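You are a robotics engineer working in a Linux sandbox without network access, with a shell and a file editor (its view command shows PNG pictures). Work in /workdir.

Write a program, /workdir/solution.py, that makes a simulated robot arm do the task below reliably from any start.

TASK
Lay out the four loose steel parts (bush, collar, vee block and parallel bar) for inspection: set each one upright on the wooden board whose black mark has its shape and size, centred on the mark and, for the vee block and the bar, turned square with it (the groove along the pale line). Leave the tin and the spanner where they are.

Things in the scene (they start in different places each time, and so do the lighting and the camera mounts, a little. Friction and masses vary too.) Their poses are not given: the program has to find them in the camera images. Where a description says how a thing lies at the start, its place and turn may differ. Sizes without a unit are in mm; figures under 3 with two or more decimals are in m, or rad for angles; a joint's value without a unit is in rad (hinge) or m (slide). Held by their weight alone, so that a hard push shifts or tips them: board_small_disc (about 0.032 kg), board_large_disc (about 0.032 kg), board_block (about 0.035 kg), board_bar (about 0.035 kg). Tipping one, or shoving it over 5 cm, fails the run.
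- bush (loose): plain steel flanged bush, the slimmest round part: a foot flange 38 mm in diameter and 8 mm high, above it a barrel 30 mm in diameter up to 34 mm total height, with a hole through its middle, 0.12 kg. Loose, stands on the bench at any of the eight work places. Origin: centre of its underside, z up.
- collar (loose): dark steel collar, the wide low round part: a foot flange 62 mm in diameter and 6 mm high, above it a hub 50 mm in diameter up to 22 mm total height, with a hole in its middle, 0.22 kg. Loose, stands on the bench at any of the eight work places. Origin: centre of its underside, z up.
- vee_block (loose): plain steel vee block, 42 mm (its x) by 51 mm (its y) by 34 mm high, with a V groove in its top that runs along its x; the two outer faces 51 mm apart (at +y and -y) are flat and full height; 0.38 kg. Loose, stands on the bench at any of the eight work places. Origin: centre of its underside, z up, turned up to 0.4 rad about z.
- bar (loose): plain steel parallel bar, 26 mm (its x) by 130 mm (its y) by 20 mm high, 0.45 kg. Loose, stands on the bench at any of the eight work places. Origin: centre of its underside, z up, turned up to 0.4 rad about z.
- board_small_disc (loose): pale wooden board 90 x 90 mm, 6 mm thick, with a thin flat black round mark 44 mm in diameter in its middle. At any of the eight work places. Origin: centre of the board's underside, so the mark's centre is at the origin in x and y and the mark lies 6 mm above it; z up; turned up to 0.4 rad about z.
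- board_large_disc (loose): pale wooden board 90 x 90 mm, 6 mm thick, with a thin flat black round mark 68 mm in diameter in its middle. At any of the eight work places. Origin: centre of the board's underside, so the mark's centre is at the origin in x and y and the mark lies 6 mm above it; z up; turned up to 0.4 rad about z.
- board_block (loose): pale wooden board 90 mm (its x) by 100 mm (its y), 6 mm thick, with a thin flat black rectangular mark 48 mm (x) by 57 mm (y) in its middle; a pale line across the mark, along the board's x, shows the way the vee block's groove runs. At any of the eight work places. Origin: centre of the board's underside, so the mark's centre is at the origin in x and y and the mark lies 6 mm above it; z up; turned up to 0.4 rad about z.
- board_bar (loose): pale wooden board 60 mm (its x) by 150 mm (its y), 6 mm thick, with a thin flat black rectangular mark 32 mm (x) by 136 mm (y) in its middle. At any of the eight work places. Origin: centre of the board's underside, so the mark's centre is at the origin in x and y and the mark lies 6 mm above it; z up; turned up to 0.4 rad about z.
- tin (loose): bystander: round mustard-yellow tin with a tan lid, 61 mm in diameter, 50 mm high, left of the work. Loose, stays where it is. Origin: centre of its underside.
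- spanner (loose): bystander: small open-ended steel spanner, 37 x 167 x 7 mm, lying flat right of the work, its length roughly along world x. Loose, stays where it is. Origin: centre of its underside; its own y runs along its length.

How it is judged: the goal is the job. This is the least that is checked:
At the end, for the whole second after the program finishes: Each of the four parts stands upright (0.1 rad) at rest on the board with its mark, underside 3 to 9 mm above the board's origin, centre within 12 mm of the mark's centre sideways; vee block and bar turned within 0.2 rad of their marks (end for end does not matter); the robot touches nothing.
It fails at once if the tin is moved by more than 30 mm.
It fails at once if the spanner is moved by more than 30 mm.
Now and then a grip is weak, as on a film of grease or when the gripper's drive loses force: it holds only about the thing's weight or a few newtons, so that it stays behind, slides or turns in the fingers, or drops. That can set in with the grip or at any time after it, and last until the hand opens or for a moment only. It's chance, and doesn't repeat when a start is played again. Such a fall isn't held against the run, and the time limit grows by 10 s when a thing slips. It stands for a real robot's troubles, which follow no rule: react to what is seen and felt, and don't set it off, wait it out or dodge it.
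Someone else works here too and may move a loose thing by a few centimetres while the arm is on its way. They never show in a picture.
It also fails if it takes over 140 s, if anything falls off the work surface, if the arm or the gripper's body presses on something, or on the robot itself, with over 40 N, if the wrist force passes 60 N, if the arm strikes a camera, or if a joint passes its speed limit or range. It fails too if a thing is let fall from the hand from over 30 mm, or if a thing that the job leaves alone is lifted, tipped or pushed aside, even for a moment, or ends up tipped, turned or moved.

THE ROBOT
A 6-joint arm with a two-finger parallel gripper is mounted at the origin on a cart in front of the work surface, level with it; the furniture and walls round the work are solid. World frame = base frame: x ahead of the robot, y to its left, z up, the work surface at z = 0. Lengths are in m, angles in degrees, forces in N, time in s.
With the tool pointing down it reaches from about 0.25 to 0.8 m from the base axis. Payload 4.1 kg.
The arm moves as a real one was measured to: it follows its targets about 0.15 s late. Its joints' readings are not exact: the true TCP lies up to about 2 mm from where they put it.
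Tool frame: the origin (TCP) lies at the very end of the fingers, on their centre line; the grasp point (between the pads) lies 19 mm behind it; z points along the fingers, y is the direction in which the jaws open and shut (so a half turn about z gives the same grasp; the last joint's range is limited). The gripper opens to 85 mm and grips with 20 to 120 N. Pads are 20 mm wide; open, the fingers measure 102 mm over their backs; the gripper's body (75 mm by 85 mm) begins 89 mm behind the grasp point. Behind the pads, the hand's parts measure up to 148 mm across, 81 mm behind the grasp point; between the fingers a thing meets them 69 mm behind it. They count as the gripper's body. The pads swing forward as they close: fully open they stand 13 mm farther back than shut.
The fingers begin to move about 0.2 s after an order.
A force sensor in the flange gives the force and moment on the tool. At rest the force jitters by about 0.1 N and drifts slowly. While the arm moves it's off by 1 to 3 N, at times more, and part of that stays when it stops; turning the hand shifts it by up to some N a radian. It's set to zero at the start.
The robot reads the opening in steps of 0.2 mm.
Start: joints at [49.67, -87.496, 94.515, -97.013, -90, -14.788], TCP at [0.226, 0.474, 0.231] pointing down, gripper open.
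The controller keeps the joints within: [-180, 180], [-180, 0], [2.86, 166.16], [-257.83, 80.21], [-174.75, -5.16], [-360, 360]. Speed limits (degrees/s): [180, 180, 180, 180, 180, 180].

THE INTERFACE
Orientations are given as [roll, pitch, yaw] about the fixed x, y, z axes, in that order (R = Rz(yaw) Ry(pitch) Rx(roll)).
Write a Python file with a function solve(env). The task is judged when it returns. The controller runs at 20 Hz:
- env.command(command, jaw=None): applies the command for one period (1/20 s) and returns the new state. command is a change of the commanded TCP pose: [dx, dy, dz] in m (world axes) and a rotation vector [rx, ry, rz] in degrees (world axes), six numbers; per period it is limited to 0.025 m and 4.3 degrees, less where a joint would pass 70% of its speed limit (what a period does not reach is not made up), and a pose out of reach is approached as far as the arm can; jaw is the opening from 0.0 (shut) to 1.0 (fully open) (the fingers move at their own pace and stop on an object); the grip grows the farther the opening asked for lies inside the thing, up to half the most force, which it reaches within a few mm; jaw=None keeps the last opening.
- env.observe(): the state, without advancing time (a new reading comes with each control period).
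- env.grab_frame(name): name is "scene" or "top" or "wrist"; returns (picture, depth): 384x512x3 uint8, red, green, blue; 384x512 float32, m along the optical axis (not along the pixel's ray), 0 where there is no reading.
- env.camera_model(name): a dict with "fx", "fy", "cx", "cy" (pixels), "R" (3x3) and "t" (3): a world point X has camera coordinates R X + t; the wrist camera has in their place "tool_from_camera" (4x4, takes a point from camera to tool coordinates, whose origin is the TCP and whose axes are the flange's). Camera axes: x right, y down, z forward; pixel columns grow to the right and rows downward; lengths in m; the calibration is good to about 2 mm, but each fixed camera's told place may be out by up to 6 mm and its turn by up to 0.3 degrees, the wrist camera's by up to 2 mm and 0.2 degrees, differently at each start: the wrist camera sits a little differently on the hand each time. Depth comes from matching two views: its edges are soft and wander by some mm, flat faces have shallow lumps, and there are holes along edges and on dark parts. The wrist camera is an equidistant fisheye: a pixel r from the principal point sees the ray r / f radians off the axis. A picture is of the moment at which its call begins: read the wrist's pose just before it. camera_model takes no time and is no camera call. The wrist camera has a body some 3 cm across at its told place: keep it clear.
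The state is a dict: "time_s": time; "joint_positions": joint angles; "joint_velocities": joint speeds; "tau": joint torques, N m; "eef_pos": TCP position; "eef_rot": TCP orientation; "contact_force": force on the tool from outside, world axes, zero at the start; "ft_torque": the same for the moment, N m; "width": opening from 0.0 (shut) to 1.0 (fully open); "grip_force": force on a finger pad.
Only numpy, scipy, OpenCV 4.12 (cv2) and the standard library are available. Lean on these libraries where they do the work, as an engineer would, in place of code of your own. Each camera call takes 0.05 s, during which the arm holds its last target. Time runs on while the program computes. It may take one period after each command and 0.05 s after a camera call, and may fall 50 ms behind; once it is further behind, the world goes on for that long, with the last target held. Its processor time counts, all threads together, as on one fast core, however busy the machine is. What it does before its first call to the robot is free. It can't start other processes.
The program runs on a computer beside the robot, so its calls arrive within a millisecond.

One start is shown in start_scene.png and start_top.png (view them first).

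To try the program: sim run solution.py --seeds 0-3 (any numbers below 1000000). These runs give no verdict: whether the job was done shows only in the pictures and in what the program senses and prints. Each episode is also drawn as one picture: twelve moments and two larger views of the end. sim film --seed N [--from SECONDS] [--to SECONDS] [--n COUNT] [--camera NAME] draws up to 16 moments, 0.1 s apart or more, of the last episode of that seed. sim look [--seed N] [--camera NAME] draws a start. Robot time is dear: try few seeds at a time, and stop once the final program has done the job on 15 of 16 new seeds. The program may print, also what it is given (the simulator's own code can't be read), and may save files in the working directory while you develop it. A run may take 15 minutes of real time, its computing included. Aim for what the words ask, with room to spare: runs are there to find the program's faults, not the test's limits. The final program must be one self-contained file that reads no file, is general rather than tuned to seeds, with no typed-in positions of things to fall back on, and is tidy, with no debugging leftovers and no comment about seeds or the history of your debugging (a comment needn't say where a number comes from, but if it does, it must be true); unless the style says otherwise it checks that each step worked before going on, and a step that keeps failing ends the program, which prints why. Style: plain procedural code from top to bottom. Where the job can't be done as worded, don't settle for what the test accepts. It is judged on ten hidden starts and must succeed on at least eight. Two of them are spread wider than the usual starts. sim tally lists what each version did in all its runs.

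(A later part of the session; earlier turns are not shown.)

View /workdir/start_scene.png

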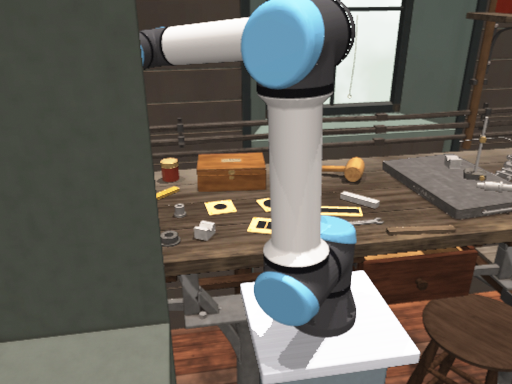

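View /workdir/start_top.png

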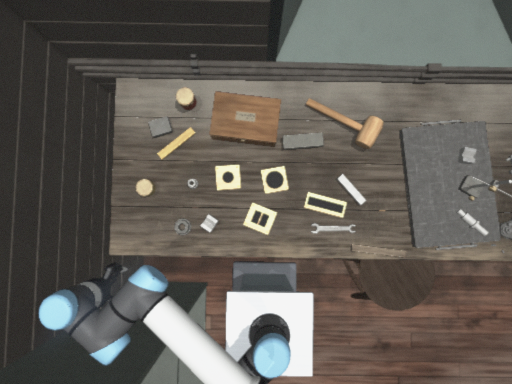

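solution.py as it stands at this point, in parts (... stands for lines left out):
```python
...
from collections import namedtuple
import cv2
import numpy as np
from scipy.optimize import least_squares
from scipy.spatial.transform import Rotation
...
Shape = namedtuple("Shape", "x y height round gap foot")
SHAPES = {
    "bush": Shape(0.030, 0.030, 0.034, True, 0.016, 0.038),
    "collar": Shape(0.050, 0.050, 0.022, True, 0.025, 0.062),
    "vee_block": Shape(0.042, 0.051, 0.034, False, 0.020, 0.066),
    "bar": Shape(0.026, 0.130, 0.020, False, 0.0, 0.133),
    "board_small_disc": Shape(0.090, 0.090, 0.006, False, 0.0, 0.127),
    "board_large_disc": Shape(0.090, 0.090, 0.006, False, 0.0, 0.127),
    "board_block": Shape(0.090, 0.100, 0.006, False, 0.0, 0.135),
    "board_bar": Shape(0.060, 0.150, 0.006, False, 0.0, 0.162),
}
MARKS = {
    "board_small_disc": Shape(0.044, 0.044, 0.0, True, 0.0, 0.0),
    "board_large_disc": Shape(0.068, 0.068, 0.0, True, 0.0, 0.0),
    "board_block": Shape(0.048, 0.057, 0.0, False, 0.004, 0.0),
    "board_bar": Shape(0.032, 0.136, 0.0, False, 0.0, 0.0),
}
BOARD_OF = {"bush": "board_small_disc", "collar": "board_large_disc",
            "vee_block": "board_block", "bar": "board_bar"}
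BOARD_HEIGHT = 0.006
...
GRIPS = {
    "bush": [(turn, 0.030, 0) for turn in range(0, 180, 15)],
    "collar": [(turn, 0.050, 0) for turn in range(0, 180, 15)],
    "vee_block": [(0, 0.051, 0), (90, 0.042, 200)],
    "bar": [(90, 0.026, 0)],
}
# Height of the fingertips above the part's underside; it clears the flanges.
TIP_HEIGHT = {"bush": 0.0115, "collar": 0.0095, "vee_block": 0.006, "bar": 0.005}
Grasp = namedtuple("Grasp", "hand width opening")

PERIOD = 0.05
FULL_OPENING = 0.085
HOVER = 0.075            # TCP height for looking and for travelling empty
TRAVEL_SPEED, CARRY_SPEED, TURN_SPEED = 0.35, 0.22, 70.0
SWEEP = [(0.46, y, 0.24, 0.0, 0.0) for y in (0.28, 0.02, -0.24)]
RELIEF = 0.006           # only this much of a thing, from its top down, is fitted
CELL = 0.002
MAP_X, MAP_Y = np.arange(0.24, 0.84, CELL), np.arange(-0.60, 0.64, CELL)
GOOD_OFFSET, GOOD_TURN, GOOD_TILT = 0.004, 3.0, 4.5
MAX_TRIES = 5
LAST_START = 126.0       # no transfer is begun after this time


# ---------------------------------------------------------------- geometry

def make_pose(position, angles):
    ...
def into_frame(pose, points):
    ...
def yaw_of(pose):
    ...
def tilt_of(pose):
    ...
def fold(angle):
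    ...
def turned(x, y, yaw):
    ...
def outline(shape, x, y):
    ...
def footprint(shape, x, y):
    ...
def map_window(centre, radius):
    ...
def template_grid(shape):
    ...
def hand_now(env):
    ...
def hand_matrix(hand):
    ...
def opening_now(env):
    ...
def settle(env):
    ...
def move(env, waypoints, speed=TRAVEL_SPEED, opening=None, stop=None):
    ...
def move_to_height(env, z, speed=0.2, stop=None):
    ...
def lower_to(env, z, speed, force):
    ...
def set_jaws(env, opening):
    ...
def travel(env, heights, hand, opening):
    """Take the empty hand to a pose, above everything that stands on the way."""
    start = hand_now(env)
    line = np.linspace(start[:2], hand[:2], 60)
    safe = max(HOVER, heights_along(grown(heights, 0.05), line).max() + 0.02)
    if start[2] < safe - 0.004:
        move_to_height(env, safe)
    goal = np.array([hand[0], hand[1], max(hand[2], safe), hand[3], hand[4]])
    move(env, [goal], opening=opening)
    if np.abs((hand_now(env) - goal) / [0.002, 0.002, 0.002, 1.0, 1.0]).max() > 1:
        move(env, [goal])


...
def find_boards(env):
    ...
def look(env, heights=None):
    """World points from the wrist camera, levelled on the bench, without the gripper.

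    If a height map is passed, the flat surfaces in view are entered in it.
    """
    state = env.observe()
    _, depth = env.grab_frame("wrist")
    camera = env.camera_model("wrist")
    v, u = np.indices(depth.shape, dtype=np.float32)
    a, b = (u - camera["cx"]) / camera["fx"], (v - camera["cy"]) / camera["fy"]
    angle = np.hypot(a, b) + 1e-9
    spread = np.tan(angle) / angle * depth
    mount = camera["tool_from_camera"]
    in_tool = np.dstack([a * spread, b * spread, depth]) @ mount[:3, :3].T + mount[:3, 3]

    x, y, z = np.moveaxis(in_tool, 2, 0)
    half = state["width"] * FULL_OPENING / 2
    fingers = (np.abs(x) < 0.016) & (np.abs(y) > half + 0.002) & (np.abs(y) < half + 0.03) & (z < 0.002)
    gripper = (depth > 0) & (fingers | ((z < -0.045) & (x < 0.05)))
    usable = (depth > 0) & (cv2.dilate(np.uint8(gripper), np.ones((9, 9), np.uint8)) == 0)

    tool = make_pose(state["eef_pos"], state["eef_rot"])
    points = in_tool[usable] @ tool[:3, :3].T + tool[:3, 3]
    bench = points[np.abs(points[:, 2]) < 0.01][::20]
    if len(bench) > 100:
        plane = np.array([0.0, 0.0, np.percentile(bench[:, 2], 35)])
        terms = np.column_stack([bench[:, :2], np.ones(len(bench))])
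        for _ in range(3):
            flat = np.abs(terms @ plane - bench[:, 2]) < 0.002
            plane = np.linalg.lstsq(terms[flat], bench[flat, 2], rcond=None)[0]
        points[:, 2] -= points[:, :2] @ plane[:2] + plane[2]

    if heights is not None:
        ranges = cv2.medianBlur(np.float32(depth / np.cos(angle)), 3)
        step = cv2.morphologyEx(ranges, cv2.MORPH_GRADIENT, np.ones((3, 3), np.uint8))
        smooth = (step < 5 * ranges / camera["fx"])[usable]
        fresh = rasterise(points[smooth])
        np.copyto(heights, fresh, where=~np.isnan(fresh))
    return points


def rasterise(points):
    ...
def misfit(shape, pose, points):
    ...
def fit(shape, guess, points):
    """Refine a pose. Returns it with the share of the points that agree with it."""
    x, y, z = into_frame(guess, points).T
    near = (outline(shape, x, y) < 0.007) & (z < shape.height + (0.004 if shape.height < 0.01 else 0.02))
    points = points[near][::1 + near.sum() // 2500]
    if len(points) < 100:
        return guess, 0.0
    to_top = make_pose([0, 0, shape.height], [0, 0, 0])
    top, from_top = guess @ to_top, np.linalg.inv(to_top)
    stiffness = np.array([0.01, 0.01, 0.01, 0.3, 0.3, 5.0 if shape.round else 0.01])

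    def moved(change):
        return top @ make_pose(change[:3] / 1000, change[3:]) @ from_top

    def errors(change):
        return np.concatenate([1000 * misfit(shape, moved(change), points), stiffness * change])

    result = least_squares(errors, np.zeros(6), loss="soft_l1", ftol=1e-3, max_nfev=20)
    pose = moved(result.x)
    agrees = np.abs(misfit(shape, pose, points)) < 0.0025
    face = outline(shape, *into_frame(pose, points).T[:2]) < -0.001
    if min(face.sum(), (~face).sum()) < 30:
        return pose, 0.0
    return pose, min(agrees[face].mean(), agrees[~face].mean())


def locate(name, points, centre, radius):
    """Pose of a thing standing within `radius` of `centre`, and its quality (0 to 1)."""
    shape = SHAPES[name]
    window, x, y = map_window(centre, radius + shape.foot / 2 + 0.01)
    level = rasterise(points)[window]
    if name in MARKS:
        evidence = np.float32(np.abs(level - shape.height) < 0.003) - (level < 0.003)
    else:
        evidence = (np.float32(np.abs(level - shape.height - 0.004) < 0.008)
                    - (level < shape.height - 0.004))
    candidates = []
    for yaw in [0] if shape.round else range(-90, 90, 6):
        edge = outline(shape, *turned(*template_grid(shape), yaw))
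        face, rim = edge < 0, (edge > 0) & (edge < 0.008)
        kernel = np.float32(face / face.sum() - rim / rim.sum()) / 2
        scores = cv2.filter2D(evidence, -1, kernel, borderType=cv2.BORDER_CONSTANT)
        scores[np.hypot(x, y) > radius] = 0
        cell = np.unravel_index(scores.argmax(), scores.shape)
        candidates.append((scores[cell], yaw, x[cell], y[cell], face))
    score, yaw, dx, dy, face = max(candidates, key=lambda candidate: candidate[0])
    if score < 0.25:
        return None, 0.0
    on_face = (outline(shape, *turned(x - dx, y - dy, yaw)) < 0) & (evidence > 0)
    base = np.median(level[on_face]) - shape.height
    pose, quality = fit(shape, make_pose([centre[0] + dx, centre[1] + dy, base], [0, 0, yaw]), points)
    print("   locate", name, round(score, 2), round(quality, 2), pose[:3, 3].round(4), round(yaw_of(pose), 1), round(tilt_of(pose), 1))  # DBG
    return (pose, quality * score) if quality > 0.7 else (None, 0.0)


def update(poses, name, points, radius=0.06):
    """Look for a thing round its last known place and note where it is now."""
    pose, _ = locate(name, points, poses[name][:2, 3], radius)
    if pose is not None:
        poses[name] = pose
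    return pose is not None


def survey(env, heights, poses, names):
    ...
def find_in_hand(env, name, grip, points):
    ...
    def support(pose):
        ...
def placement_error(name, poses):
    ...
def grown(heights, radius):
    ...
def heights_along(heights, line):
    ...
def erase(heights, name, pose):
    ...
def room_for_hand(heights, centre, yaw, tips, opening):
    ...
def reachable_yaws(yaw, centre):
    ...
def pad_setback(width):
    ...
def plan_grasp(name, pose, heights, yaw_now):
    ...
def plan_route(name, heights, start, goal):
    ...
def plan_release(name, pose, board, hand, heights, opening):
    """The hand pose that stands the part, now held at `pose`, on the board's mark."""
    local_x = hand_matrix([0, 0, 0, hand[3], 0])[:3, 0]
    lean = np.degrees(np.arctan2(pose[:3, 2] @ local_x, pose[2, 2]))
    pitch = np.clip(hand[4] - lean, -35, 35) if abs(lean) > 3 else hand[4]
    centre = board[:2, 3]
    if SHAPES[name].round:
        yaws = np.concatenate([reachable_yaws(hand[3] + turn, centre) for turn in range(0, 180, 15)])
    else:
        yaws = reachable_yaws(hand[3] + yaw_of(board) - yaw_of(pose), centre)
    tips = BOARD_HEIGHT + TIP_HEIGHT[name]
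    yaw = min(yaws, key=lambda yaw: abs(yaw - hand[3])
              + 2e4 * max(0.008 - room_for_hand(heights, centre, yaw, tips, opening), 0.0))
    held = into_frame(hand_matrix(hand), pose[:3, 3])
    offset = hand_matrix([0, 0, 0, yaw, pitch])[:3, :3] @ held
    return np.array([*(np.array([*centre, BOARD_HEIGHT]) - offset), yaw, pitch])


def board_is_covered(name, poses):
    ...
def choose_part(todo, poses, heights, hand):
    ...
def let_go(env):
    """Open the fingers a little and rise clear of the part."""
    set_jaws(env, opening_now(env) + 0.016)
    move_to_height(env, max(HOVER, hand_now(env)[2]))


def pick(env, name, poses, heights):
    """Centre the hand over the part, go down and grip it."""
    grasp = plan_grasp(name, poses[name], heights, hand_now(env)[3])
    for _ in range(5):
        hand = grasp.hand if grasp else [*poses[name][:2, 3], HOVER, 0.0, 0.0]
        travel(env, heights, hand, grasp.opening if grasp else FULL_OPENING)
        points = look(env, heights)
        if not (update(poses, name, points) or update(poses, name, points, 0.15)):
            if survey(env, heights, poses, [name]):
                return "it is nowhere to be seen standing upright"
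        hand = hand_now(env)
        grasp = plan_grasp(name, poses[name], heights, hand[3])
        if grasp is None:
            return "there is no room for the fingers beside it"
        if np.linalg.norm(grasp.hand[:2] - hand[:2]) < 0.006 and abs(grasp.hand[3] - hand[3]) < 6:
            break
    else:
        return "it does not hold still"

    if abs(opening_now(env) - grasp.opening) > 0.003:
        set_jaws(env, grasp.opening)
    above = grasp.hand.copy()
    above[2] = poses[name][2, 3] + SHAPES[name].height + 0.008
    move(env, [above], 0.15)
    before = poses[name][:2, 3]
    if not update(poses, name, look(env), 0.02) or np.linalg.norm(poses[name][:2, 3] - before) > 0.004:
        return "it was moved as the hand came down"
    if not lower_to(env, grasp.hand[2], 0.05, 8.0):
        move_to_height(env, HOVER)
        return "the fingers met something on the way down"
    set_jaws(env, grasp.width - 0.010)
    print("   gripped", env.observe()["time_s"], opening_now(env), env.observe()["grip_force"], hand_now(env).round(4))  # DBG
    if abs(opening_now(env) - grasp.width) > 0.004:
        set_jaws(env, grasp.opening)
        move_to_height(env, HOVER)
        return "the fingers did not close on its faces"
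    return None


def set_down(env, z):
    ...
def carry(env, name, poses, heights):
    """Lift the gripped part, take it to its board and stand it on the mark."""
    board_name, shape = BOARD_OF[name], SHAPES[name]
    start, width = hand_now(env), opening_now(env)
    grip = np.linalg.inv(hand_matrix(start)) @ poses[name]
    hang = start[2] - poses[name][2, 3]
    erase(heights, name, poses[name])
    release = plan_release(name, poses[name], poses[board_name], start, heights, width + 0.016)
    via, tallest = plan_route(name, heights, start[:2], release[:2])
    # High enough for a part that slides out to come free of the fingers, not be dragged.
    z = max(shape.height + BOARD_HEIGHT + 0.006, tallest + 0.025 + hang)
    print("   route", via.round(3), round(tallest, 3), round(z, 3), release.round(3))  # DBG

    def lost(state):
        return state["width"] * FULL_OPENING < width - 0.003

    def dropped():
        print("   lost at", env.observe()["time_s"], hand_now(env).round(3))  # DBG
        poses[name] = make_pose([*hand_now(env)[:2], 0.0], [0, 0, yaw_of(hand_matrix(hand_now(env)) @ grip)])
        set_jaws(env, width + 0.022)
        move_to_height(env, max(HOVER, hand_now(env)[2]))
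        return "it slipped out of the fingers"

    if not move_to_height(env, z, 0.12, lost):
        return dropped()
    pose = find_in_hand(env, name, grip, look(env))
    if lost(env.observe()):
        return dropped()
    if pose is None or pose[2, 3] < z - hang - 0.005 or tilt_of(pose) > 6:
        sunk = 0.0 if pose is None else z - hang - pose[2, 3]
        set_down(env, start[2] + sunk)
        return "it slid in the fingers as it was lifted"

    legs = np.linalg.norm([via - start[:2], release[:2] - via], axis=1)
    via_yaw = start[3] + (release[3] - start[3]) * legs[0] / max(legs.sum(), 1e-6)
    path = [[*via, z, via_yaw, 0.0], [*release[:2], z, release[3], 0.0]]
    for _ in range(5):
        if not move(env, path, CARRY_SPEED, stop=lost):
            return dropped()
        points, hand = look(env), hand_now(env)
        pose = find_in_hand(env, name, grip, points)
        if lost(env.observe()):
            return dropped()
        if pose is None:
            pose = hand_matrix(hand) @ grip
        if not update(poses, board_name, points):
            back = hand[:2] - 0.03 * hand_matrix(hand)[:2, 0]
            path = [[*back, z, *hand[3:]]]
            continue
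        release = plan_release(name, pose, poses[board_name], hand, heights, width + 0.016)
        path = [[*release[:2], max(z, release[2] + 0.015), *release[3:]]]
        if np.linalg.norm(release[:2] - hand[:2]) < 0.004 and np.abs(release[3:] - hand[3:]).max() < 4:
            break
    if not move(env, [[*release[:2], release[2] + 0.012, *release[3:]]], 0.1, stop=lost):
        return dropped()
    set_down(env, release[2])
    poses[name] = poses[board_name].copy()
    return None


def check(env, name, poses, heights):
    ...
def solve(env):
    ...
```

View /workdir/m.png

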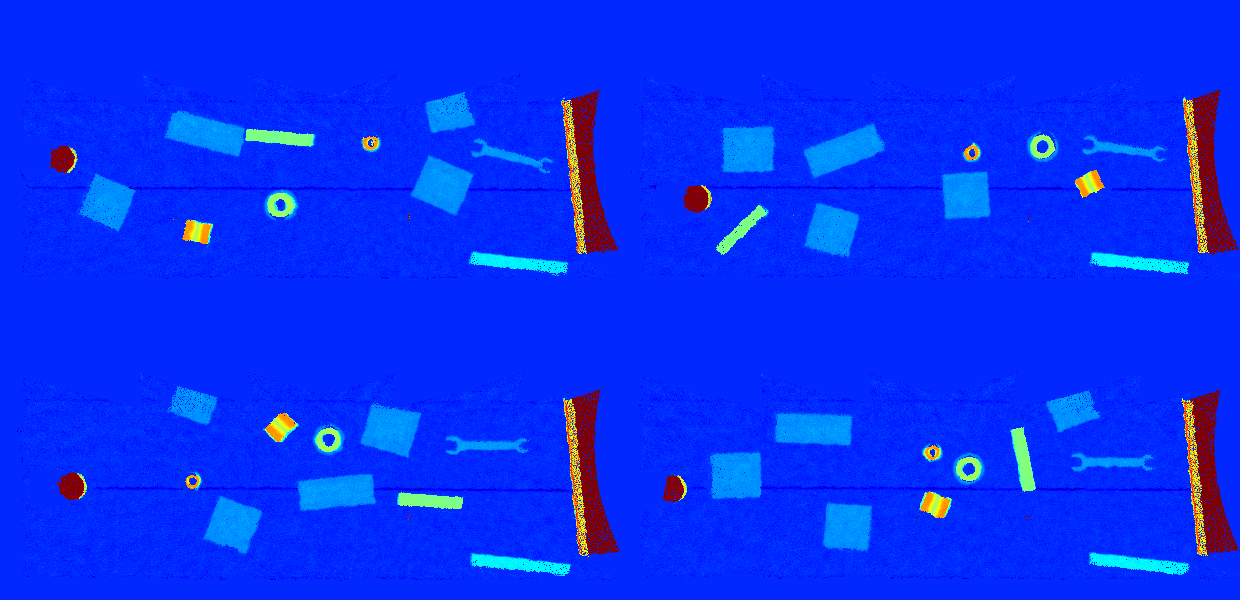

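```bash
cd /workdir; python3 - <<'E'
s=open('solution.py').read()
def rep(a,b):
    global s
    assert s.count(a)==1,(a,s.count(a))
    s=s.replace(a,b)
rep("[(0.46, y, 0.24, 0.0, 0.0) for y in (0.28, 0.02, -0.24)]","[(0.45, y, 0.18, 0.0, 0.0) for y in (0.32, 0.05, -0.22)]")
rep("GOOD_OFFSET, GOOD_TURN, GOOD_TILT = 0.004, 3.0, 4.5","GOOD_OFFSET, GOOD_TURN, GOOD_TILT = 0.004, 3.0, 4.0")
rep('''        return pose, 0.0
    return pose, min(''','''        return pose, 0.0
    # A tilt that depth noise alone can give a face of this size is taken as none.
    if np.radians(tilt_of(pose)) * shape.y < 0.005 and tilt_of(pose) < 0.3 / shape.y:
        pose = make_pose((pose @ to_top)[:3, 3], [0, 0, yaw_of(pose)]) @ from_top
    return pose, min(''')
rep("np.radians(tilt_of(pose)) * shape.y < 0.005 and tilt_of(pose) < 0.3 / shape.y","tilt_of(pose) < (10.0 if shape.y < 0.04 else 3.5)")
rep("def locate(name, points, centre, radius):","def locate(name, points, centre, radius, yaws=range(-90, 90, 6)):")
rep("for yaw in [0] if shape.round else range(-90, 90, 6):","for yaw in [0] if shape.round else yaws:")
rep('''    pose, _ = locate(name, points, poses[name][:2, 3], radius)
''','''    swing = 30 if name in MARKS else 90
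    yaws = yaw_of(poses[name]) + np.arange(-swing, swing, 6)
    pose, _ = locate(name, points, poses[name][:2, 3], radius, yaws)
''')
rep("abs(lean) > 3 else","tilt_of(pose) > 0.1 else")
open('solution.py','w').write(s)
E
cat > mk.sh <<'E'
# development build: records every wrist frame
cat solution.py > dev.py
cat >> dev.py <<'F'

_solve = solve
class Rec:
    def __init__(s, env): s.e=env; s.frames=[]; s.log=[]
    def __getattr__(s,k): return getattr(s.e,k)
    def command(s,c,jaw=None):
        st=s.e.command(c,jaw); s.log.append(st); return st
    def grab_frame(s,n):
        st=s.e.observe(); f=s.e.grab_frame(n); s.frames.append((n,st,f[0],f[1].astype('f4'))); return f
def solve(env):
    import pickle,os
    r=Rec(env)
    try: _solve(r)
    finally:
        k=str(round(env.camera_model('wrist')['tool_from_camera'][0,3]*1e7))
        print('rec',k)
        pickle.dump(dict(frames=r.frames,log=r.log,mw=env.camera_model('wrist'),mt=env.camera_model('top')),open(f'data/r{k}.pkl','wb'))
F
E
sh mk.sh; sim run dev.py --seeds 0
```

```text
seed 0: ran (29.46 s, 1.46 s of it while the program computed)
  peaks (forces smoothed over 0.04 s; joint_speed as a share of its limit): {'wrist_N': 8.81, 'joint_speed': 0.24}
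  printed:
       locate bush 0.3 0.49 [0.3778 0.2582 0.0015] 0.0 15.5
       locate collar 0.64 0.86 [ 4.275e-01  8.010e-02 -3.000e-04] 0.0 0.0
       locate vee_block 0.44 0.88 [ 3.700e-01  2.477e-01 -3.000e-04] -11.2 0.0
       locate bar 0.83 0.94 [ 5.643e-01  8.230e-02 -2.000e-04] -6.2 0.0
       locate bush 0.51 0.76 [ 5.546e-01 -1.006e-01 -3.000e-04] 0.0 0.0
       locate collar 0.77 0.9 [ 4.284e-01  7.860e-02 -3.000e-04] -0.0 0.0
       locate vee_block 0.6 0.88 [ 3.729e-01  2.466e-01 -2.000e-04] -10.6 0.0
       locate bar 0.86 0.91 [ 5.657e-01  8.120e-02 -2.000e-04] -5.9 0.0
       locate bush 0.57 0.86 [ 5.550e-01 -1.039e-01 -4.000e-04] 0.0 0.0
       locate bar 0.56 0.92 [ 5.656e-01  7.850e-02 -4.000e-04] -5.4 0.0
       locate bush 0.69 0.94 [ 5.550e-01 -1.015e-01 -1.000e-04] -0.0 0.0
       locate bush 0.72 0.94 [ 5.550e-01 -1.018e-01  2.000e-04] -0.0 0.0
       gripped 9.6583 0.025531850117096022 60.375025694811484 [ 0.5555 -0.1016  0.0113  0.     -0.0798]
    11 s, bush: the fingers did not close on its faces
       locate bush 0.71 0.94 [ 5.552e-01 -1.034e-01 -2.000e-04] -0.0 0.0
       locate bush 0.71 0.94 [ 5.551e-01 -1.033e-01  2.000e-04] -0.0 0.0
       gripped 13.9083 0.025531850117096022 60.36354515570565 [ 0.5556 -0.1037  0.0113 -0.0055 -0.074 ]
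    15 s, bush: the fingers did not close on its faces
       locate bush 0.68 0.94 [ 0.5553 -0.1052 -0.    ] -0.0 0.0
       locate bush 0.68 0.93 [ 5.553e-01 -1.052e-01  2.000e-04] 0.0 0.0
       gripped 18.1083 0.025531850117096022 60.3669872636965 [ 0.5557 -0.1054  0.0113 -0.0007 -0.0764]
    20 s, bush: the fingers did not close on its faces
       locate bush 0.68 0.94 [ 5.556e-01 -1.070e-01 -1.000e-04] -0.0 0.0
       locate bush 0.72 0.94 [ 5.553e-01 -1.070e-01  3.000e-04] -0.0 0.0
       gripped 22.3583 0.025531850117096022 60.37066057077027 [ 0.556  -0.1072  0.0113  0.0028 -0.0715]
    24 s, bush: the fingers did not close on its faces
       locate bush 0.69 0.94 [ 0.5556 -0.109   0.    ] -0.0 0.0
       locate bush 0.7 0.94 [ 5.555e-01 -1.088e-01  2.000e-04] -0.0 0.0
       gripped 26.6583 0.025531850117096022 60.37183708001976 [ 0.556  -0.1092  0.0114 -0.002  -0.0731]
    28 s, bush: the fingers did not close on its faces
    Stopped: bush failed in 5 tries
    rec 851704
seed 0 drawn, picture: /workdir/pics/film_6_0.png
1 run
```

```bash
cd /workdir; sim film --seed 0 --from 8 --to 10.4 --n 8 --camera wrist; python3 -c "
import pickle
r=pickle.load(open('data/r851704.pkl','rb'))
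for s in r['log']:
    if 8.6<s['time_s']<10.6: print(round(s['time_s'],2),round(s['width']*85,1),round(s['grip_force'],1),s['contact_force'].round(1),s['eef_pos'].round(4))
print([round(f[1]['width']*85,1) for f in r['frames']])
"
```

```text
picture: /workdir/pics/part_0_0.png
8.61 52.0 0.0 [ 4.7 -5.4 -0.6] [ 0.5551 -0.1014  0.0295]
8.66 52.0 0.0 [ 4.5 -5.6 -0.5] [ 0.5551 -0.1014  0.0272]
8.71 52.0 0.0 [ 4.7 -5.1  0.8] [ 0.5551 -0.1014  0.0248]
8.76 52.0 0.0 [ 6. -4.  0.] [ 0.5551 -0.1014  0.0225]
8.81 52.0 0.0 [ 5.  -4.3 -0.3] [ 0.5551 -0.1014  0.0202]
8.86 52.0 0.0 [ 4.5 -4.4 -0.6] [ 0.5551 -0.1014  0.018 ]
8.91 52.0 0.0 [ 4.7 -5.   0.2] [ 0.555  -0.1014  0.0161]
8.96 52.0 0.0 [ 4.4 -5.3  0.1] [ 0.555  -0.1014  0.0145]
9.01 52.0 0.0 [ 4.4 -4.9  0.5] [ 0.555  -0.1014  0.0132]
9.06 52.0 0.0 [ 3.7 -5.  -0. ] [ 0.555  -0.1014  0.0122]
9.11 52.0 0.0 [ 3.9 -5.2 -0.1] [ 0.555  -0.1014  0.0115]
9.16 52.0 0.0 [ 4.6 -4.7  0.1] [ 0.555  -0.1014  0.0112]
9.21 52.0 0.0 [ 4.1 -5.2  0.1] [ 0.555  -0.1014  0.011 ]
9.26 52.0 0.0 [ 4.2 -4.9  0.4] [ 0.555  -0.1014  0.0109]
9.31 52.0 0.0 [ 4.4 -5.1  0.4] [ 0.555  -0.1014  0.0109]
9.36 52.0 0.0 [ 4.4 -4.6  0.2] [ 0.555  -0.1014  0.0108]
9.41 46.0 0.0 [ 4.3 -4.6  0.3] [ 0.555  -0.1014  0.0108]
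9.46 38.5 0.0 [ 4.5 -4.7  0.3] [ 0.555  -0.1014  0.0108]
9.51 31.3 0.3 [ 5.  -1.1  0.6] [ 0.5551 -0.1014  0.0108]
9.56 25.5 60.4 [ 4.7 -4.6  6.3] [ 0.5554 -0.1016  0.0113]
9.61 25.5 60.4 [ 4.2 -4.7  6.5] [ 0.5555 -0.1016  0.0113]
9.66 25.5 60.4 [ 4.1 -4.9  6.5] [ 0.5555 -0.1016  0.0113]
9.71 25.5 60.4 [ 4.2 -4.5  6.3] [ 0.5555 -0.1016  0.0113]
9.76 25.5 60.4 [ 4.  -4.9  6.6] [ 0.5555 -0.1015  0.0113]
9.81 25.5 60.4 [ 3.9 -4.8  6.6] [ 0.5555 -0.1016  0.0113]
9.86 25.5 60.4 [ 3.6 -4.6  6.3] [ 0.5555 -0.1016  0.0113]
9.91 31.6 0.0 [ 3.9 -5.   0.1] [ 0.5551 -0.1014  0.011 ]
9.96 38.8 0.0 [ 4.3 -5.3  0.7] [ 0.5551 -0.1014  0.0108]
10.01 46.2 0.0 [ 4.2 -5.3  0.8] [ 0.555  -0.1014  0.0108]
10.06 51.5 0.0 [ 4.7 -4.9  0.8] [ 0.555  -0.1014  0.0108]
10.11 52.0 0.0 [ 3.9 -5.1  0.8] [ 0.5551 -0.1014  0.0108]
10.16 52.0 0.0 [ 4.4 -5.1  0.7] [ 0.5551 -0.1014  0.0108]
10.21 52.0 0.0 [ 4.3 -5.1  0.5] [ 0.5551 -0.1014  0.0108]
10.26 52.0 0.0 [ 4.  -5.1  0.6] [ 0.555  -0.1014  0.0108]
10.31 52.0 0.0 [ 4.3 -5.6  0.1] [ 0.555  -0.1014  0.011 ]
10.36 52.0 0.0 [ 4.4 -5.7  0. ] [ 0.555  -0.1014  0.0119]
10.41 52.0 0.0 [ 3.9 -4.2 -0.5] [ 0.555  -0.1013  0.0137]
10.46 52.0 0.0 [ 5.  -4.  -1.8] [ 0.5549 -0.1014  0.0166]
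10.51 52.0 0.0 [ 4.7 -4.8 -0.8] [ 0.5549 -0.1014  0.0208]
10.56 52.0 0.0 [ 5.1 -4.5 -1. ] [ 0.5549 -0.1014  0.0261]
[85.0, 85.0, 85.0, 85.0, 52.0, 52.0, 52.0, 52.0, 52.0, 52.0, 52.0, 52.0, 52.0, 52.0]
```

View /workdir/pics/part_0_0.png

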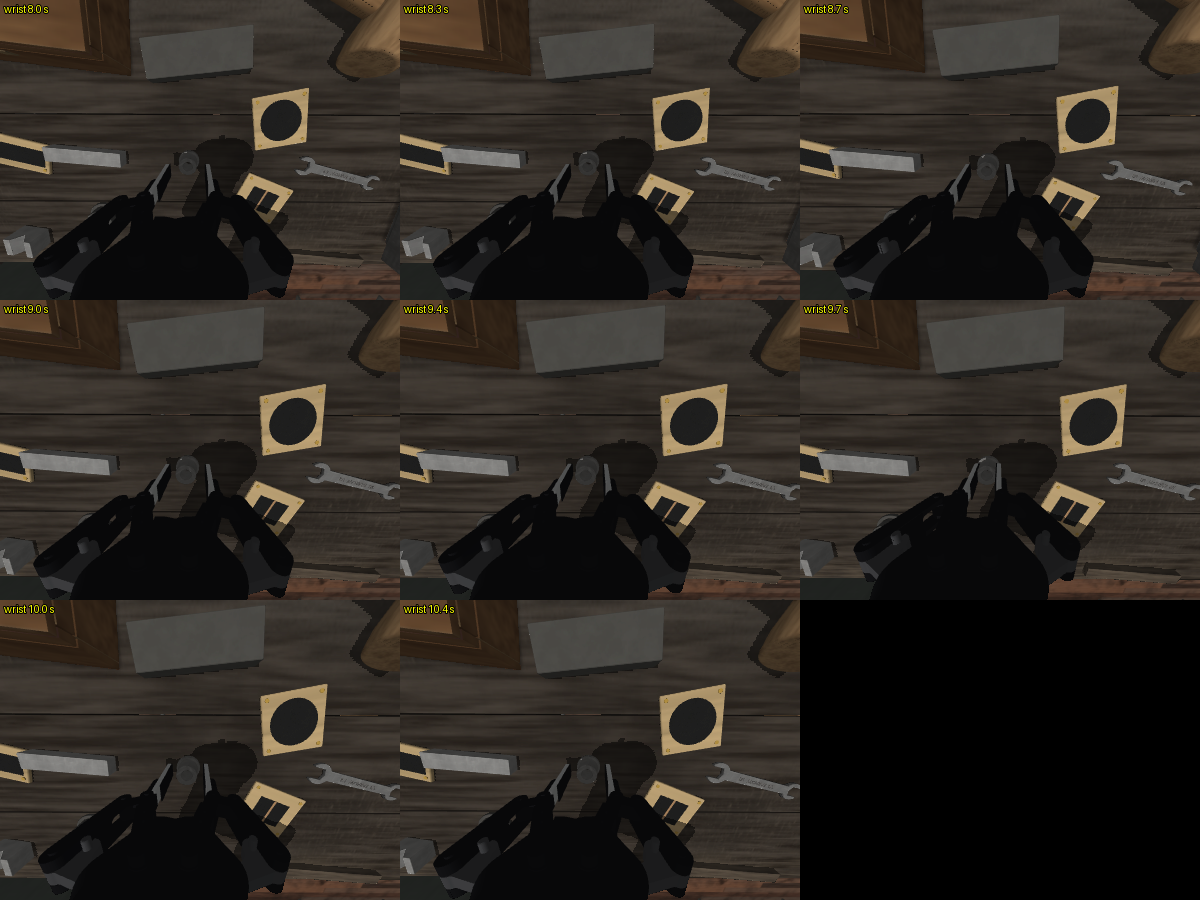

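```bash
cd /workdir; python3 - <<'E'
s=open('solution.py').read()
def rep(a,b):
    global s
    assert s.count(a)==1,(a,s.count(a))
    s=s.replace(a,b)
rep("HOVER = 0.075 ","FLEX = 0.009             # a loaded grip reads up to this much less than the part's width\nHOVER = 0.075 ")
rep("set_jaws(env, grasp.width - 0.010)","set_jaws(env, grasp.width - FLEX - 0.005)")
rep("if abs(opening_now(env) - grasp.width) > 0.004:","if not -FLEX < opening_now(env) - grasp.width < 0.003:")
rep('''state["width"] * FULL_OPENING < width - 0.003''','''state["width"] * FULL_OPENING < width - FLEX''')
rep("start, width = hand_now(env), opening_now(env)","start = hand_now(env)\n    width = min((grip[1] for grip in GRIPS[name]), key=lambda w: abs(w - 0.002 - opening_now(env)))")
rep("set_jaws(env, opening_now(env) + 0.016)","set_jaws(env, opening_now(env) + 0.02)")
rep("half + 0.002) & (np.abs(y) < half + 0.03)","half + 0.004) & (np.abs(y) < half + 0.03)")
open('solution.py','w').write(s)
E
sh mk.sh; sim run dev.py --seeds 0
```

```text
seed 0: ran (68.27 s, 2.92 s of it while the program computed)
  peaks (forces smoothed over 0.04 s; joint_speed as a share of its limit): {'wrist_N': 20.34, 'joint_speed': 0.55}
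  printed:
       locate bush 0.34 0.11 [0.379  0.2537 0.0023] 0.0 0.0
       locate collar 0.63 0.88 [ 4.275e-01  8.010e-02 -1.000e-04] 0.0 0.0
       locate vee_block 0.47 0.92 [ 3.71e-01  2.48e-01 -1.00e-04] -12.0 0.0
       locate bar 0.83 0.94 [ 5.646e-01  8.220e-02 -3.000e-04] -6.0 0.0
       locate bush 0.5 0.77 [ 5.549e-01 -1.009e-01 -2.000e-04] 0.0 0.0
       locate collar 0.77 0.89 [ 4.287e-01  7.820e-02 -3.000e-04] 0.0 0.0
       locate vee_block 0.6 0.84 [ 3.728e-01  2.472e-01 -2.000e-04] -10.4 0.0
       locate bar 0.88 0.9 [ 5.655e-01  8.040e-02 -2.000e-04] -6.1 0.0
       locate bush 0.57 0.86 [ 0.5545 -0.1039 -0.0006] -0.0 0.0
       locate bar 0.54 0.92 [ 5.665e-01  7.890e-02 -5.000e-04] -5.6 0.0
       locate bush 0.67 0.94 [ 0.5549 -0.1016 -0.    ] -0.0 0.0
       locate bush 0.76 0.93 [ 5.548e-01 -1.016e-01  2.000e-04] -0.0 0.0
       gripped 9.525 0.025531850117096022 60.36499542075035 [ 0.5554 -0.1017  0.0113 -0.0027 -0.0811]
       route [0.501 0.025] 0.007 0.046 [ 0.437  0.428  0.017 -0.003 -0.081]
       in hand bush 0.87 [ 0.4 -1.4 -0. ] 0.0 0.1 59.696467949979706 0.025531850117096022
       in hand bush 0.88 [ 0.5 -1.5  0. ] -0.0 0.1 59.68295817045146 0.025531850117096022
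       locate board_small_disc 0.6 0.97 [0.4319 0.4272 0.    ] -22.6 0.0
       in hand bush 0.86 [ 0.8 -1.3  0.1] -0.0 0.1 59.68219429967576 0.025531850117096022
       locate board_small_disc 0.62 0.97 [4.316e-01 4.272e-01 1.000e-04] -22.6 0.0
       down True 0.3 [ 2.7 -6.  11.8]
       locate board_small_disc 0.86 0.97 [0.4319 0.4274 0.    ] -22.2 0.0
       locate bush 0.81 0.91 [0.4324 0.4268 0.0056] -0.0 0.0
       error bush 0.8 0.0 0.0 5.6
    18 s, bush: on its mark
       locate vee_block 0.8 0.95 [ 0.3717  0.2472 -0.0004] -11.1 0.0
       locate vee_block 0.81 0.94 [ 0.3715  0.2472 -0.0004] -10.5 0.0
       gripped 21.7833 0.0479324355971897 60.777394250035286 [ 3.72300e-01  2.47300e-01  3.70000e-03 -1.11218e+01 -9.77000e-02]
       route [ 0.348 -0.012] 0.007 0.046 [ 4.7100e-01 -2.4200e-01  1.0000e-02 -2.4581e+01 -9.8000e-02]
       lost at 22.6833 [ 3.7200e-01  2.4700e-01  4.3000e-02 -1.1122e+01 -5.0000e-03]
    24 s, vee_block: it slipped out of the fingers
       locate vee_block 0.83 0.96 [ 0.3715  0.2456 -0.0004] -11.7 0.0
       locate vee_block 0.83 0.95 [ 0.3713  0.2458 -0.0004] -10.7 0.0
       gripped 27.0417 0.0479324355971897 60.73190356080886 [ 3.72100e-01  2.45800e-01  3.70000e-03 -1.17097e+01 -1.00100e-01]
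       route [ 0.348 -0.013] 0.007 0.046 [ 4.7100e-01 -2.4200e-01  1.0000e-02 -2.5043e+01 -1.0000e-01]
       in hand vee_block 0.84 [-2.1 -0.9 -0.1] -1.3 5.1 62.23519011866301 0.0479324355971897
       in hand vee_block 0.87 [-1.8 -0.8 -0.2] -0.7 4.2 62.21594132948667 0.0479324355971897
       locate board_block 0.51 0.99 [ 4.686e-01 -2.447e-01  1.000e-04] -23.0 0.0
       in hand vee_block 0.86 [-1.8 -1.2 -0.2] -1.2 4.2 62.213215709198266 0.0479324355971897
       locate board_block 0.48 0.99 [ 0.4686 -0.2446  0.    ] -23.0 0.0
       down True 0.6 [ 2.8 -4.6 11.1]
       locate board_block 0.77 0.99 [ 0.4683 -0.245   0.    ] -23.1 0.0
       locate vee_block 0.68 0.94 [ 0.4697 -0.2458  0.0055] -21.7 0.0
       error vee_block 1.6 1.4 0.0 5.5
    36 s, vee_block: on its mark
       locate collar 0.85 0.89 [ 4.276e-01  7.880e-02 -1.000e-04] -0.0 0.0
       locate collar 0.82 0.89 [ 0.4272  0.0785 -0.    ] 0.0 0.0
       gripped 40.1167 0.04456030444964871 59.464702285768 [ 4.28500e-01  7.88000e-02  7.60000e-03 -2.28253e+01 -1.52600e-01]
       route [ 0.55  -0.075] 0.007 0.04 [ 6.2900e-01 -2.5400e-01  1.4000e-02 -2.2825e+01 -1.5300e-01]
       in hand collar 0.79 [ 0.2 -0.4 -0.5] 0.0 0.2 61.58715861820383 0.04431943793911007
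       in hand collar 0.81 [ 0.2 -0.2 -0.3] 0.0 0.2 61.58348204480717 0.04431943793911007
       locate board_large_disc 0.55 0.99 [ 6.256e-01 -2.572e-01  2.000e-04] -79.6 0.0
       in hand collar 0.8 [ 0.5 -0.2 -0.3] 0.0 0.2 61.58403022127459 0.04431943793911007
       locate board_large_disc 0.56 0.99 [ 6.256e-01 -2.571e-01  2.000e-04] -79.8 0.0
       down True -0.2 [ 3.  -6.   7.4]
       locate board_large_disc 0.78 0.97 [ 6.254e-01 -2.571e-01  2.000e-04] -79.8 0.0
       locate collar 0.84 0.93 [ 0.6255 -0.2586  0.0057] 0.0 0.0
       error collar 1.6 0.0 0.0 5.7
    48 s, collar: on its mark
       locate bar 0.91 0.95 [ 5.647e-01  8.360e-02 -2.000e-04] -5.2 0.0
       locate bar 0.93 0.95 [ 5.64e-01  8.37e-02 -2.00e-04] -5.4 0.0
       gripped 52.8417 0.021677985948477755 60.85684395278804 [ 5.65200e-01  8.36000e-02  5.10000e-03 -9.51885e+01 -2.20000e-03]
       route [0.568 0.121] 0.007 0.037 [ 5.7500e-01  2.3200e-01  1.1000e-02  7.2256e+01 -2.0000e-03]
       in hand bar 0.85 [-0.2  1.  -0.4] 1.0 0.0 59.913623166357866 0.021677985948477755
       in hand bar 0.89 [-0.2  1.2 -0.3] 0.8 0.0 59.91484365200449 0.021677985948477755
       locate board_bar 0.42 0.98 [5.737e-01 2.304e-01 2.000e-04] -15.3 0.0
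       down True -0.5 [-4.2  0.8  7.1]
       locate board_bar 0.72 0.98 [5.738e-01 2.301e-01 1.000e-04] -14.9 0.0
       locate bar 0.9 0.92 [0.5741 0.2302 0.0057] -16.0 0.0
       error bar 0.4 1.1 0.0 5.7
    61 s, bar: on its mark
       locate board_small_disc 0.87 0.98 [ 0.4335  0.4274 -0.    ] -22.3 0.0
       locate bush 0.84 0.93 [0.4334 0.4283 0.0057] -0.0 0.0
       error bush 1.0 0.0 0.0 5.7
       locate board_large_disc 0.77 0.97 [ 6.271e-01 -2.574e-01  1.000e-04] -79.7 0.0
       locate collar 0.85 0.92 [ 0.628  -0.2584  0.0056] -0.0 0.0
       error collar 1.4 0.0 0.0 5.6
       locate board_block 0.76 0.99 [ 0.4701 -0.2452  0.    ] -23.0 0.0
       locate vee_block 0.68 0.94 [ 0.4719 -0.2449  0.0055] -22.2 0.0
       error vee_block 1.9 0.8 0.0 5.5
    All four parts stand on their marks.
    rec 851704
seed 0 drawn, picture: /workdir/pics/film_7_0.png
1 run
```

View /workdir/pics/film_7_0.png

```bash
cd /workdir; python3 -c "
import pickle
r=pickle.load(open('data/r851704.pkl','rb'))
for s in r['log']:
    if 21.4<s['time_s']<22.9 or 14.6<s['time_s']<16.8 or 26.8<s['time_s']<28.2: print(round(s['time_s'],2),round(s['width']*85,1),round(s['grip_force'],1),s['contact_force'].round(1),s['eef_pos'].round(4))
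"
```

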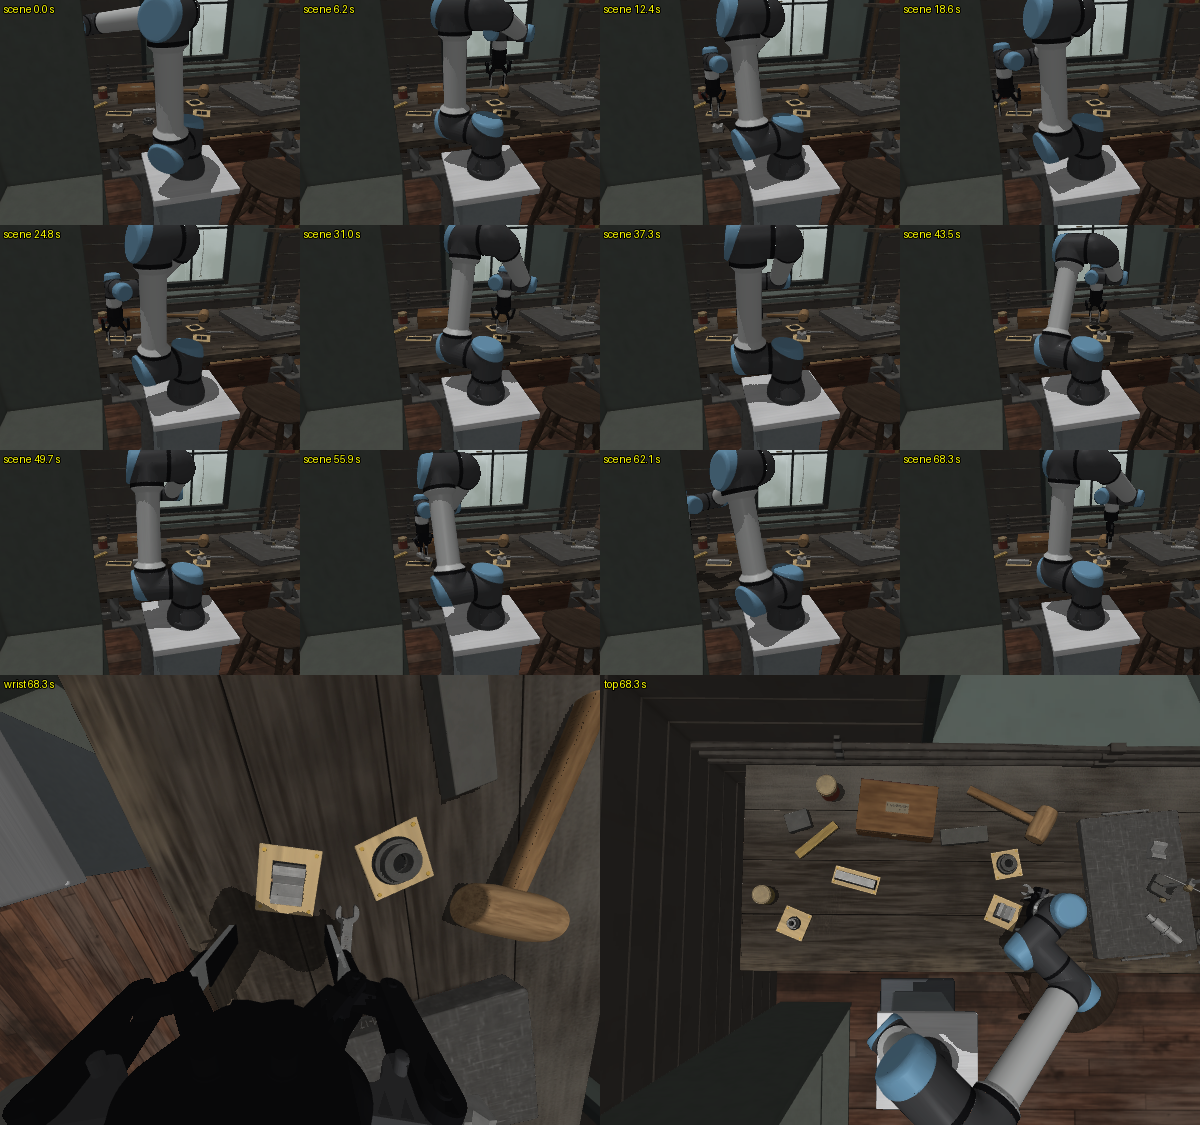

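```text
14.63 25.5 59.7 [ 4.7 -5.3 -1. ] [0.4313 0.4284 0.0288]
14.68 25.5 59.7 [ 4.6 -4.4 -1. ] [0.4314 0.4284 0.0282]
14.73 25.5 59.7 [ 4.6 -4.8 -0.7] [0.4314 0.4284 0.0269]
14.78 25.5 59.7 [ 4.8 -4.3 -0.6] [0.4313 0.4284 0.0252]
14.83 25.5 59.7 [ 4.2 -4.7 -1.5] [0.4313 0.4284 0.0234]
14.88 25.5 59.7 [ 4.7 -5.2 -1.8] [0.4312 0.4283 0.0222]
14.93 25.5 59.7 [ 5.  -4.8 -1.5] [0.4312 0.4283 0.0214]
14.98 25.5 59.7 [ 4.6 -4.4 -1.4] [0.4312 0.4283 0.021 ]
15.03 25.5 59.7 [ 4.9 -4.7 -1.1] [0.4313 0.4283 0.0208]
15.08 25.5 59.7 [ 4.5 -4.2 -0.9] [0.4312 0.4283 0.0207]
15.13 25.5 59.7 [ 4.6 -4.4 -0.8] [0.4313 0.4284 0.0207]
15.18 25.5 59.7 [ 4.5 -4.4 -0.9] [0.4312 0.4284 0.0205]
15.23 25.5 59.7 [ 4.9 -5.1 -1. ] [0.4313 0.4284 0.0204]
15.28 25.5 59.7 [ 4.9 -4.6 -0.9] [0.4313 0.4284 0.0202]
15.33 25.5 59.7 [ 4.7 -4.6 -1. ] [0.4313 0.4284 0.02  ]
15.38 25.5 59.7 [ 4.4 -5.1 -1.1] [0.4313 0.4284 0.0197]
15.43 25.5 59.7 [ 4.6 -4.8 -1.2] [0.4313 0.4284 0.0194]
15.48 25.5 59.7 [ 4.  -4.6 -0.8] [0.4313 0.4284 0.0191]
15.53 25.5 59.7 [ 4.3 -5.  -1.3] [0.4313 0.4284 0.0187]
15.58 25.5 59.7 [ 4.8 -5.2 -1.2] [0.4313 0.4284 0.0183]
15.63 25.5 59.7 [ 5.3 -4.8 -1.3] [0.4313 0.4284 0.018 ]
15.68 25.5 59.7 [ 5.7 -4.6 -1.3] [0.4313 0.4284 0.0176]
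15.73 25.5 60.2 [ 4.3 -5.1  5.5] [0.4314 0.4284 0.0173]
15.78 25.5 60.6 [ 3.7 -5.4  8.7] [0.4315 0.4285 0.0172]
15.83 25.5 60.8 [ 2.8 -5.7 11. ] [0.4317 0.4286 0.0172]
15.88 25.5 60.9 [ 2.7 -6.  11.8] [0.4317 0.4287 0.0172]
15.93 25.5 60.9 [ 2.6 -5.7 12.5] [0.4318 0.4287 0.0172]
15.98 25.5 60.9 [ 2.4 -5.6 12.4] [0.4318 0.4287 0.0172]
16.03 25.5 60.9 [ 2.4 -6.  12.7] [0.4318 0.4287 0.0172]
16.08 25.5 60.9 [ 2.2 -6.3 12.6] [0.4318 0.4287 0.0172]
16.13 31.6 0.0 [ 4.4 -4.4 -0.5] [0.4316 0.4286 0.0167]
16.18 38.8 0.0 [ 4.5 -4.6 -0.2] [0.4314 0.4284 0.0163]
16.23 45.0 0.0 [ 4.8 -4.2 -0.1] [0.4314 0.4284 0.0162]
16.28 45.5 0.0 [ 4.4 -4.3 -0.3] [0.4313 0.4284 0.0162]
16.33 45.5 0.0 [ 4.5 -4.5  0.1] [0.4313 0.4284 0.0162]
16.38 45.5 0.0 [ 4.5 -4.4  0.1] [0.4313 0.4284 0.0162]
16.43 45.5 0.0 [ 4.4 -4.9  0.1] [0.4314 0.4284 0.0162]
16.48 45.5 0.0 [ 5.  -4.5 -0.6] [0.4313 0.4283 0.0164]
16.53 45.5 0.0 [ 4.5 -4.2 -0.5] [0.4312 0.4283 0.0174]
16.58 45.5 0.0 [ 4.6 -4.3 -1.3] [0.4312 0.4283 0.0193]
16.63 45.5 0.0 [ 4.6 -3.9 -1.6] [0.4312 0.4283 0.0224]
16.68 45.5 0.0 [ 3.5 -4.2 -1.4] [0.4312 0.4283 0.0268]
16.73 45.5 0.0 [ 4.9 -3.3 -0.8] [0.4313 0.4283 0.0326]
16.78 45.5 0.0 [ 4.4 -4.5 -1.2] [0.4313 0.4284 0.0395]
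21.43 73.0 0.0 [ 4.7 -5.5  0.5] [0.3717 0.2471 0.0031]
21.48 73.0 0.0 [ 4.8 -5.3  0.7] [0.3716 0.2471 0.003 ]
21.53 67.0 0.0 [ 4.8 -5.   0.6] [0.3717 0.2471 0.0031]
21.58 59.7 0.0 [ 4.7 -5.3  0.2] [0.3717 0.2471 0.003 ]
21.63 52.3 0.9 [6.5 1.3 2.9] [0.3717 0.2472 0.0031]
21.68 47.9 61.0 [ 3.3 -5.4 11.1] [0.3724 0.2473 0.0037]
21.73 47.9 60.8 [ 4.3 -5.7 10.3] [0.3724 0.2473 0.0037]
21.78 47.9 60.8 [ 4.6 -5.8 10.6] [0.3723 0.2473 0.0037]
21.83 47.9 60.8 [ 4.6 -5.4  9.9] [0.3723 0.2473 0.0037]
21.88 47.9 61.1 [ 6.3 -5.2  3.7] [0.3723 0.2472 0.0037]
21.93 47.9 62.2 [ 5.  -5.3 -3. ] [0.3718 0.2471 0.0039]
21.98 47.9 62.1 [ 4.3 -5.2 -3.5] [0.3714 0.247  0.0047]
22.03 47.7 58.7 [ 4.2 -5.1 -2.7] [0.3713 0.247  0.0063]
22.08 49.4 26.7 [ 5.1 -6.  -2.1] [0.3713 0.247  0.0087]
22.13 49.4 23.9 [ 4.7 -6.1 -3. ] [0.3715 0.247  0.0118]
22.18 49.4 21.9 [ 5.  -5.9 -3.5] [0.3715 0.247  0.0157]
22.23 49.4 19.7 [ 3.7 -6.  -1.4] [0.3715 0.247  0.0202]
22.28 48.9 20.6 [ 4.6 -5.6 -2.1] [0.3716 0.247  0.0249]
22.33 48.2 25.7 [ 5.9 -5.1 -1.9] [0.3717 0.247  0.0295]
22.38 40.2 0.0 [ 5.3 -4.4 -0.6] [0.3718 0.2472 0.0337]
22.43 37.1 0.0 [ 5.2 -4.7  0. ] [0.3719 0.2472 0.0373]
22.48 37.1 0.0 [ 4.4 -6.   0.2] [0.3719 0.2472 0.0399]
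22.53 37.1 0.0 [ 5.2 -5.5 -0.3] [0.3718 0.2471 0.0414]
22.58 37.1 0.0 [ 4.9 -5.8 -0.5] [0.3718 0.2471 0.0423]
22.63 37.1 0.0 [ 4.8 -6.  -0.9] [0.3718 0.2471 0.0427]
22.68 37.1 0.0 [ 5.2 -6.  -1. ] [0.3717 0.2471 0.0429]
22.73 37.1 0.0 [ 4.9 -5.6 -0.9] [0.3717 0.2471 0.043 ]
22.78 37.1 0.0 [ 5.3 -6.  -1.3] [0.3717 0.2471 0.0431]
22.83 37.1 0.0 [ 5.4 -5.5 -0.6] [0.3717 0.2471 0.0431]
22.88 37.1 0.0 [ 5.2 -5.7 -1.1] [0.3717 0.2471 0.0431]
26.84 59.7 0.0 [ 4.4 -6.3 -0. ] [0.3715 0.2456 0.0031]
26.89 52.3 1.0 [6.2 1.1 2.6] [0.3715 0.2457 0.0031]
26.94 47.9 60.9 [ 2.7 -5.6 11.1] [0.3721 0.2458 0.0037]
26.99 47.9 60.7 [ 3.7 -6.  10.2] [0.3721 0.2458 0.0037]
27.04 47.9 60.7 [ 3.9 -6.2 10.6] [0.3721 0.2458 0.0037]
27.09 47.9 60.7 [ 4.2 -6.   9.8] [0.3721 0.2458 0.0037]
27.14 47.9 61.1 [ 5.9 -5.7  2.9] [0.3721 0.2458 0.0038]
27.19 47.9 62.2 [ 4.2 -5.6 -3.6] [0.3716 0.2456 0.0039]
27.24 47.9 62.2 [ 4.9 -5.1 -4.3] [0.3713 0.2455 0.0047]
27.29 47.9 62.2 [ 5.5 -5.6 -5.3] [0.3712 0.2455 0.0063]
27.34 47.9 62.2 [ 5.2 -4.9 -4.7] [0.3711 0.2455 0.0086]
27.39 47.9 62.2 [ 4.9 -5.4 -5.2] [0.3711 0.2455 0.0117]
27.44 47.9 62.2 [ 4.8 -5.9 -4. ] [0.3712 0.2455 0.0156]
27.49 47.9 62.2 [ 5.1 -4.8 -3.3] [0.3712 0.2455 0.0201]
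27.54 47.9 62.2 [ 5.6 -5.5 -3.9] [0.3713 0.2455 0.0248]
27.59 47.9 62.2 [ 4.6 -4.5 -3.3] [0.3713 0.2456 0.0294]
27.64 47.9 62.2 [ 4.3 -5.4 -3.5] [0.3714 0.2456 0.0335]
27.69 47.9 62.2 [ 4.9 -5.9 -4.5] [0.3714 0.2456 0.0371]
27.74 47.9 62.2 [ 4.6 -6.1 -3.7] [0.3714 0.2456 0.0399]
27.79 47.9 62.2 [ 4.6 -5.6 -3.3] [0.3714 0.2456 0.0421]
27.84 47.9 62.2 [ 4.3 -5.6 -3.5] [0.3714 0.2456 0.0435]
27.89 47.9 62.2 [ 4.7 -5.6 -3.7] [0.3714 0.2456 0.0443]
27.94 47.9 62.2 [ 4.4 -5.9 -3.9] [0.3713 0.2456 0.0447]
27.99 47.9 62.2 [ 4.4 -5.6 -4. ] [0.3713 0.2455 0.0449]
28.14 47.9 62.2 [ 4.5 -5.1 -4.1] [0.3713 0.2455 0.0451]
28.19 47.9 62.2 [ 4.3 -5.3 -3.8] [0.3713 0.2452 0.0452]
```

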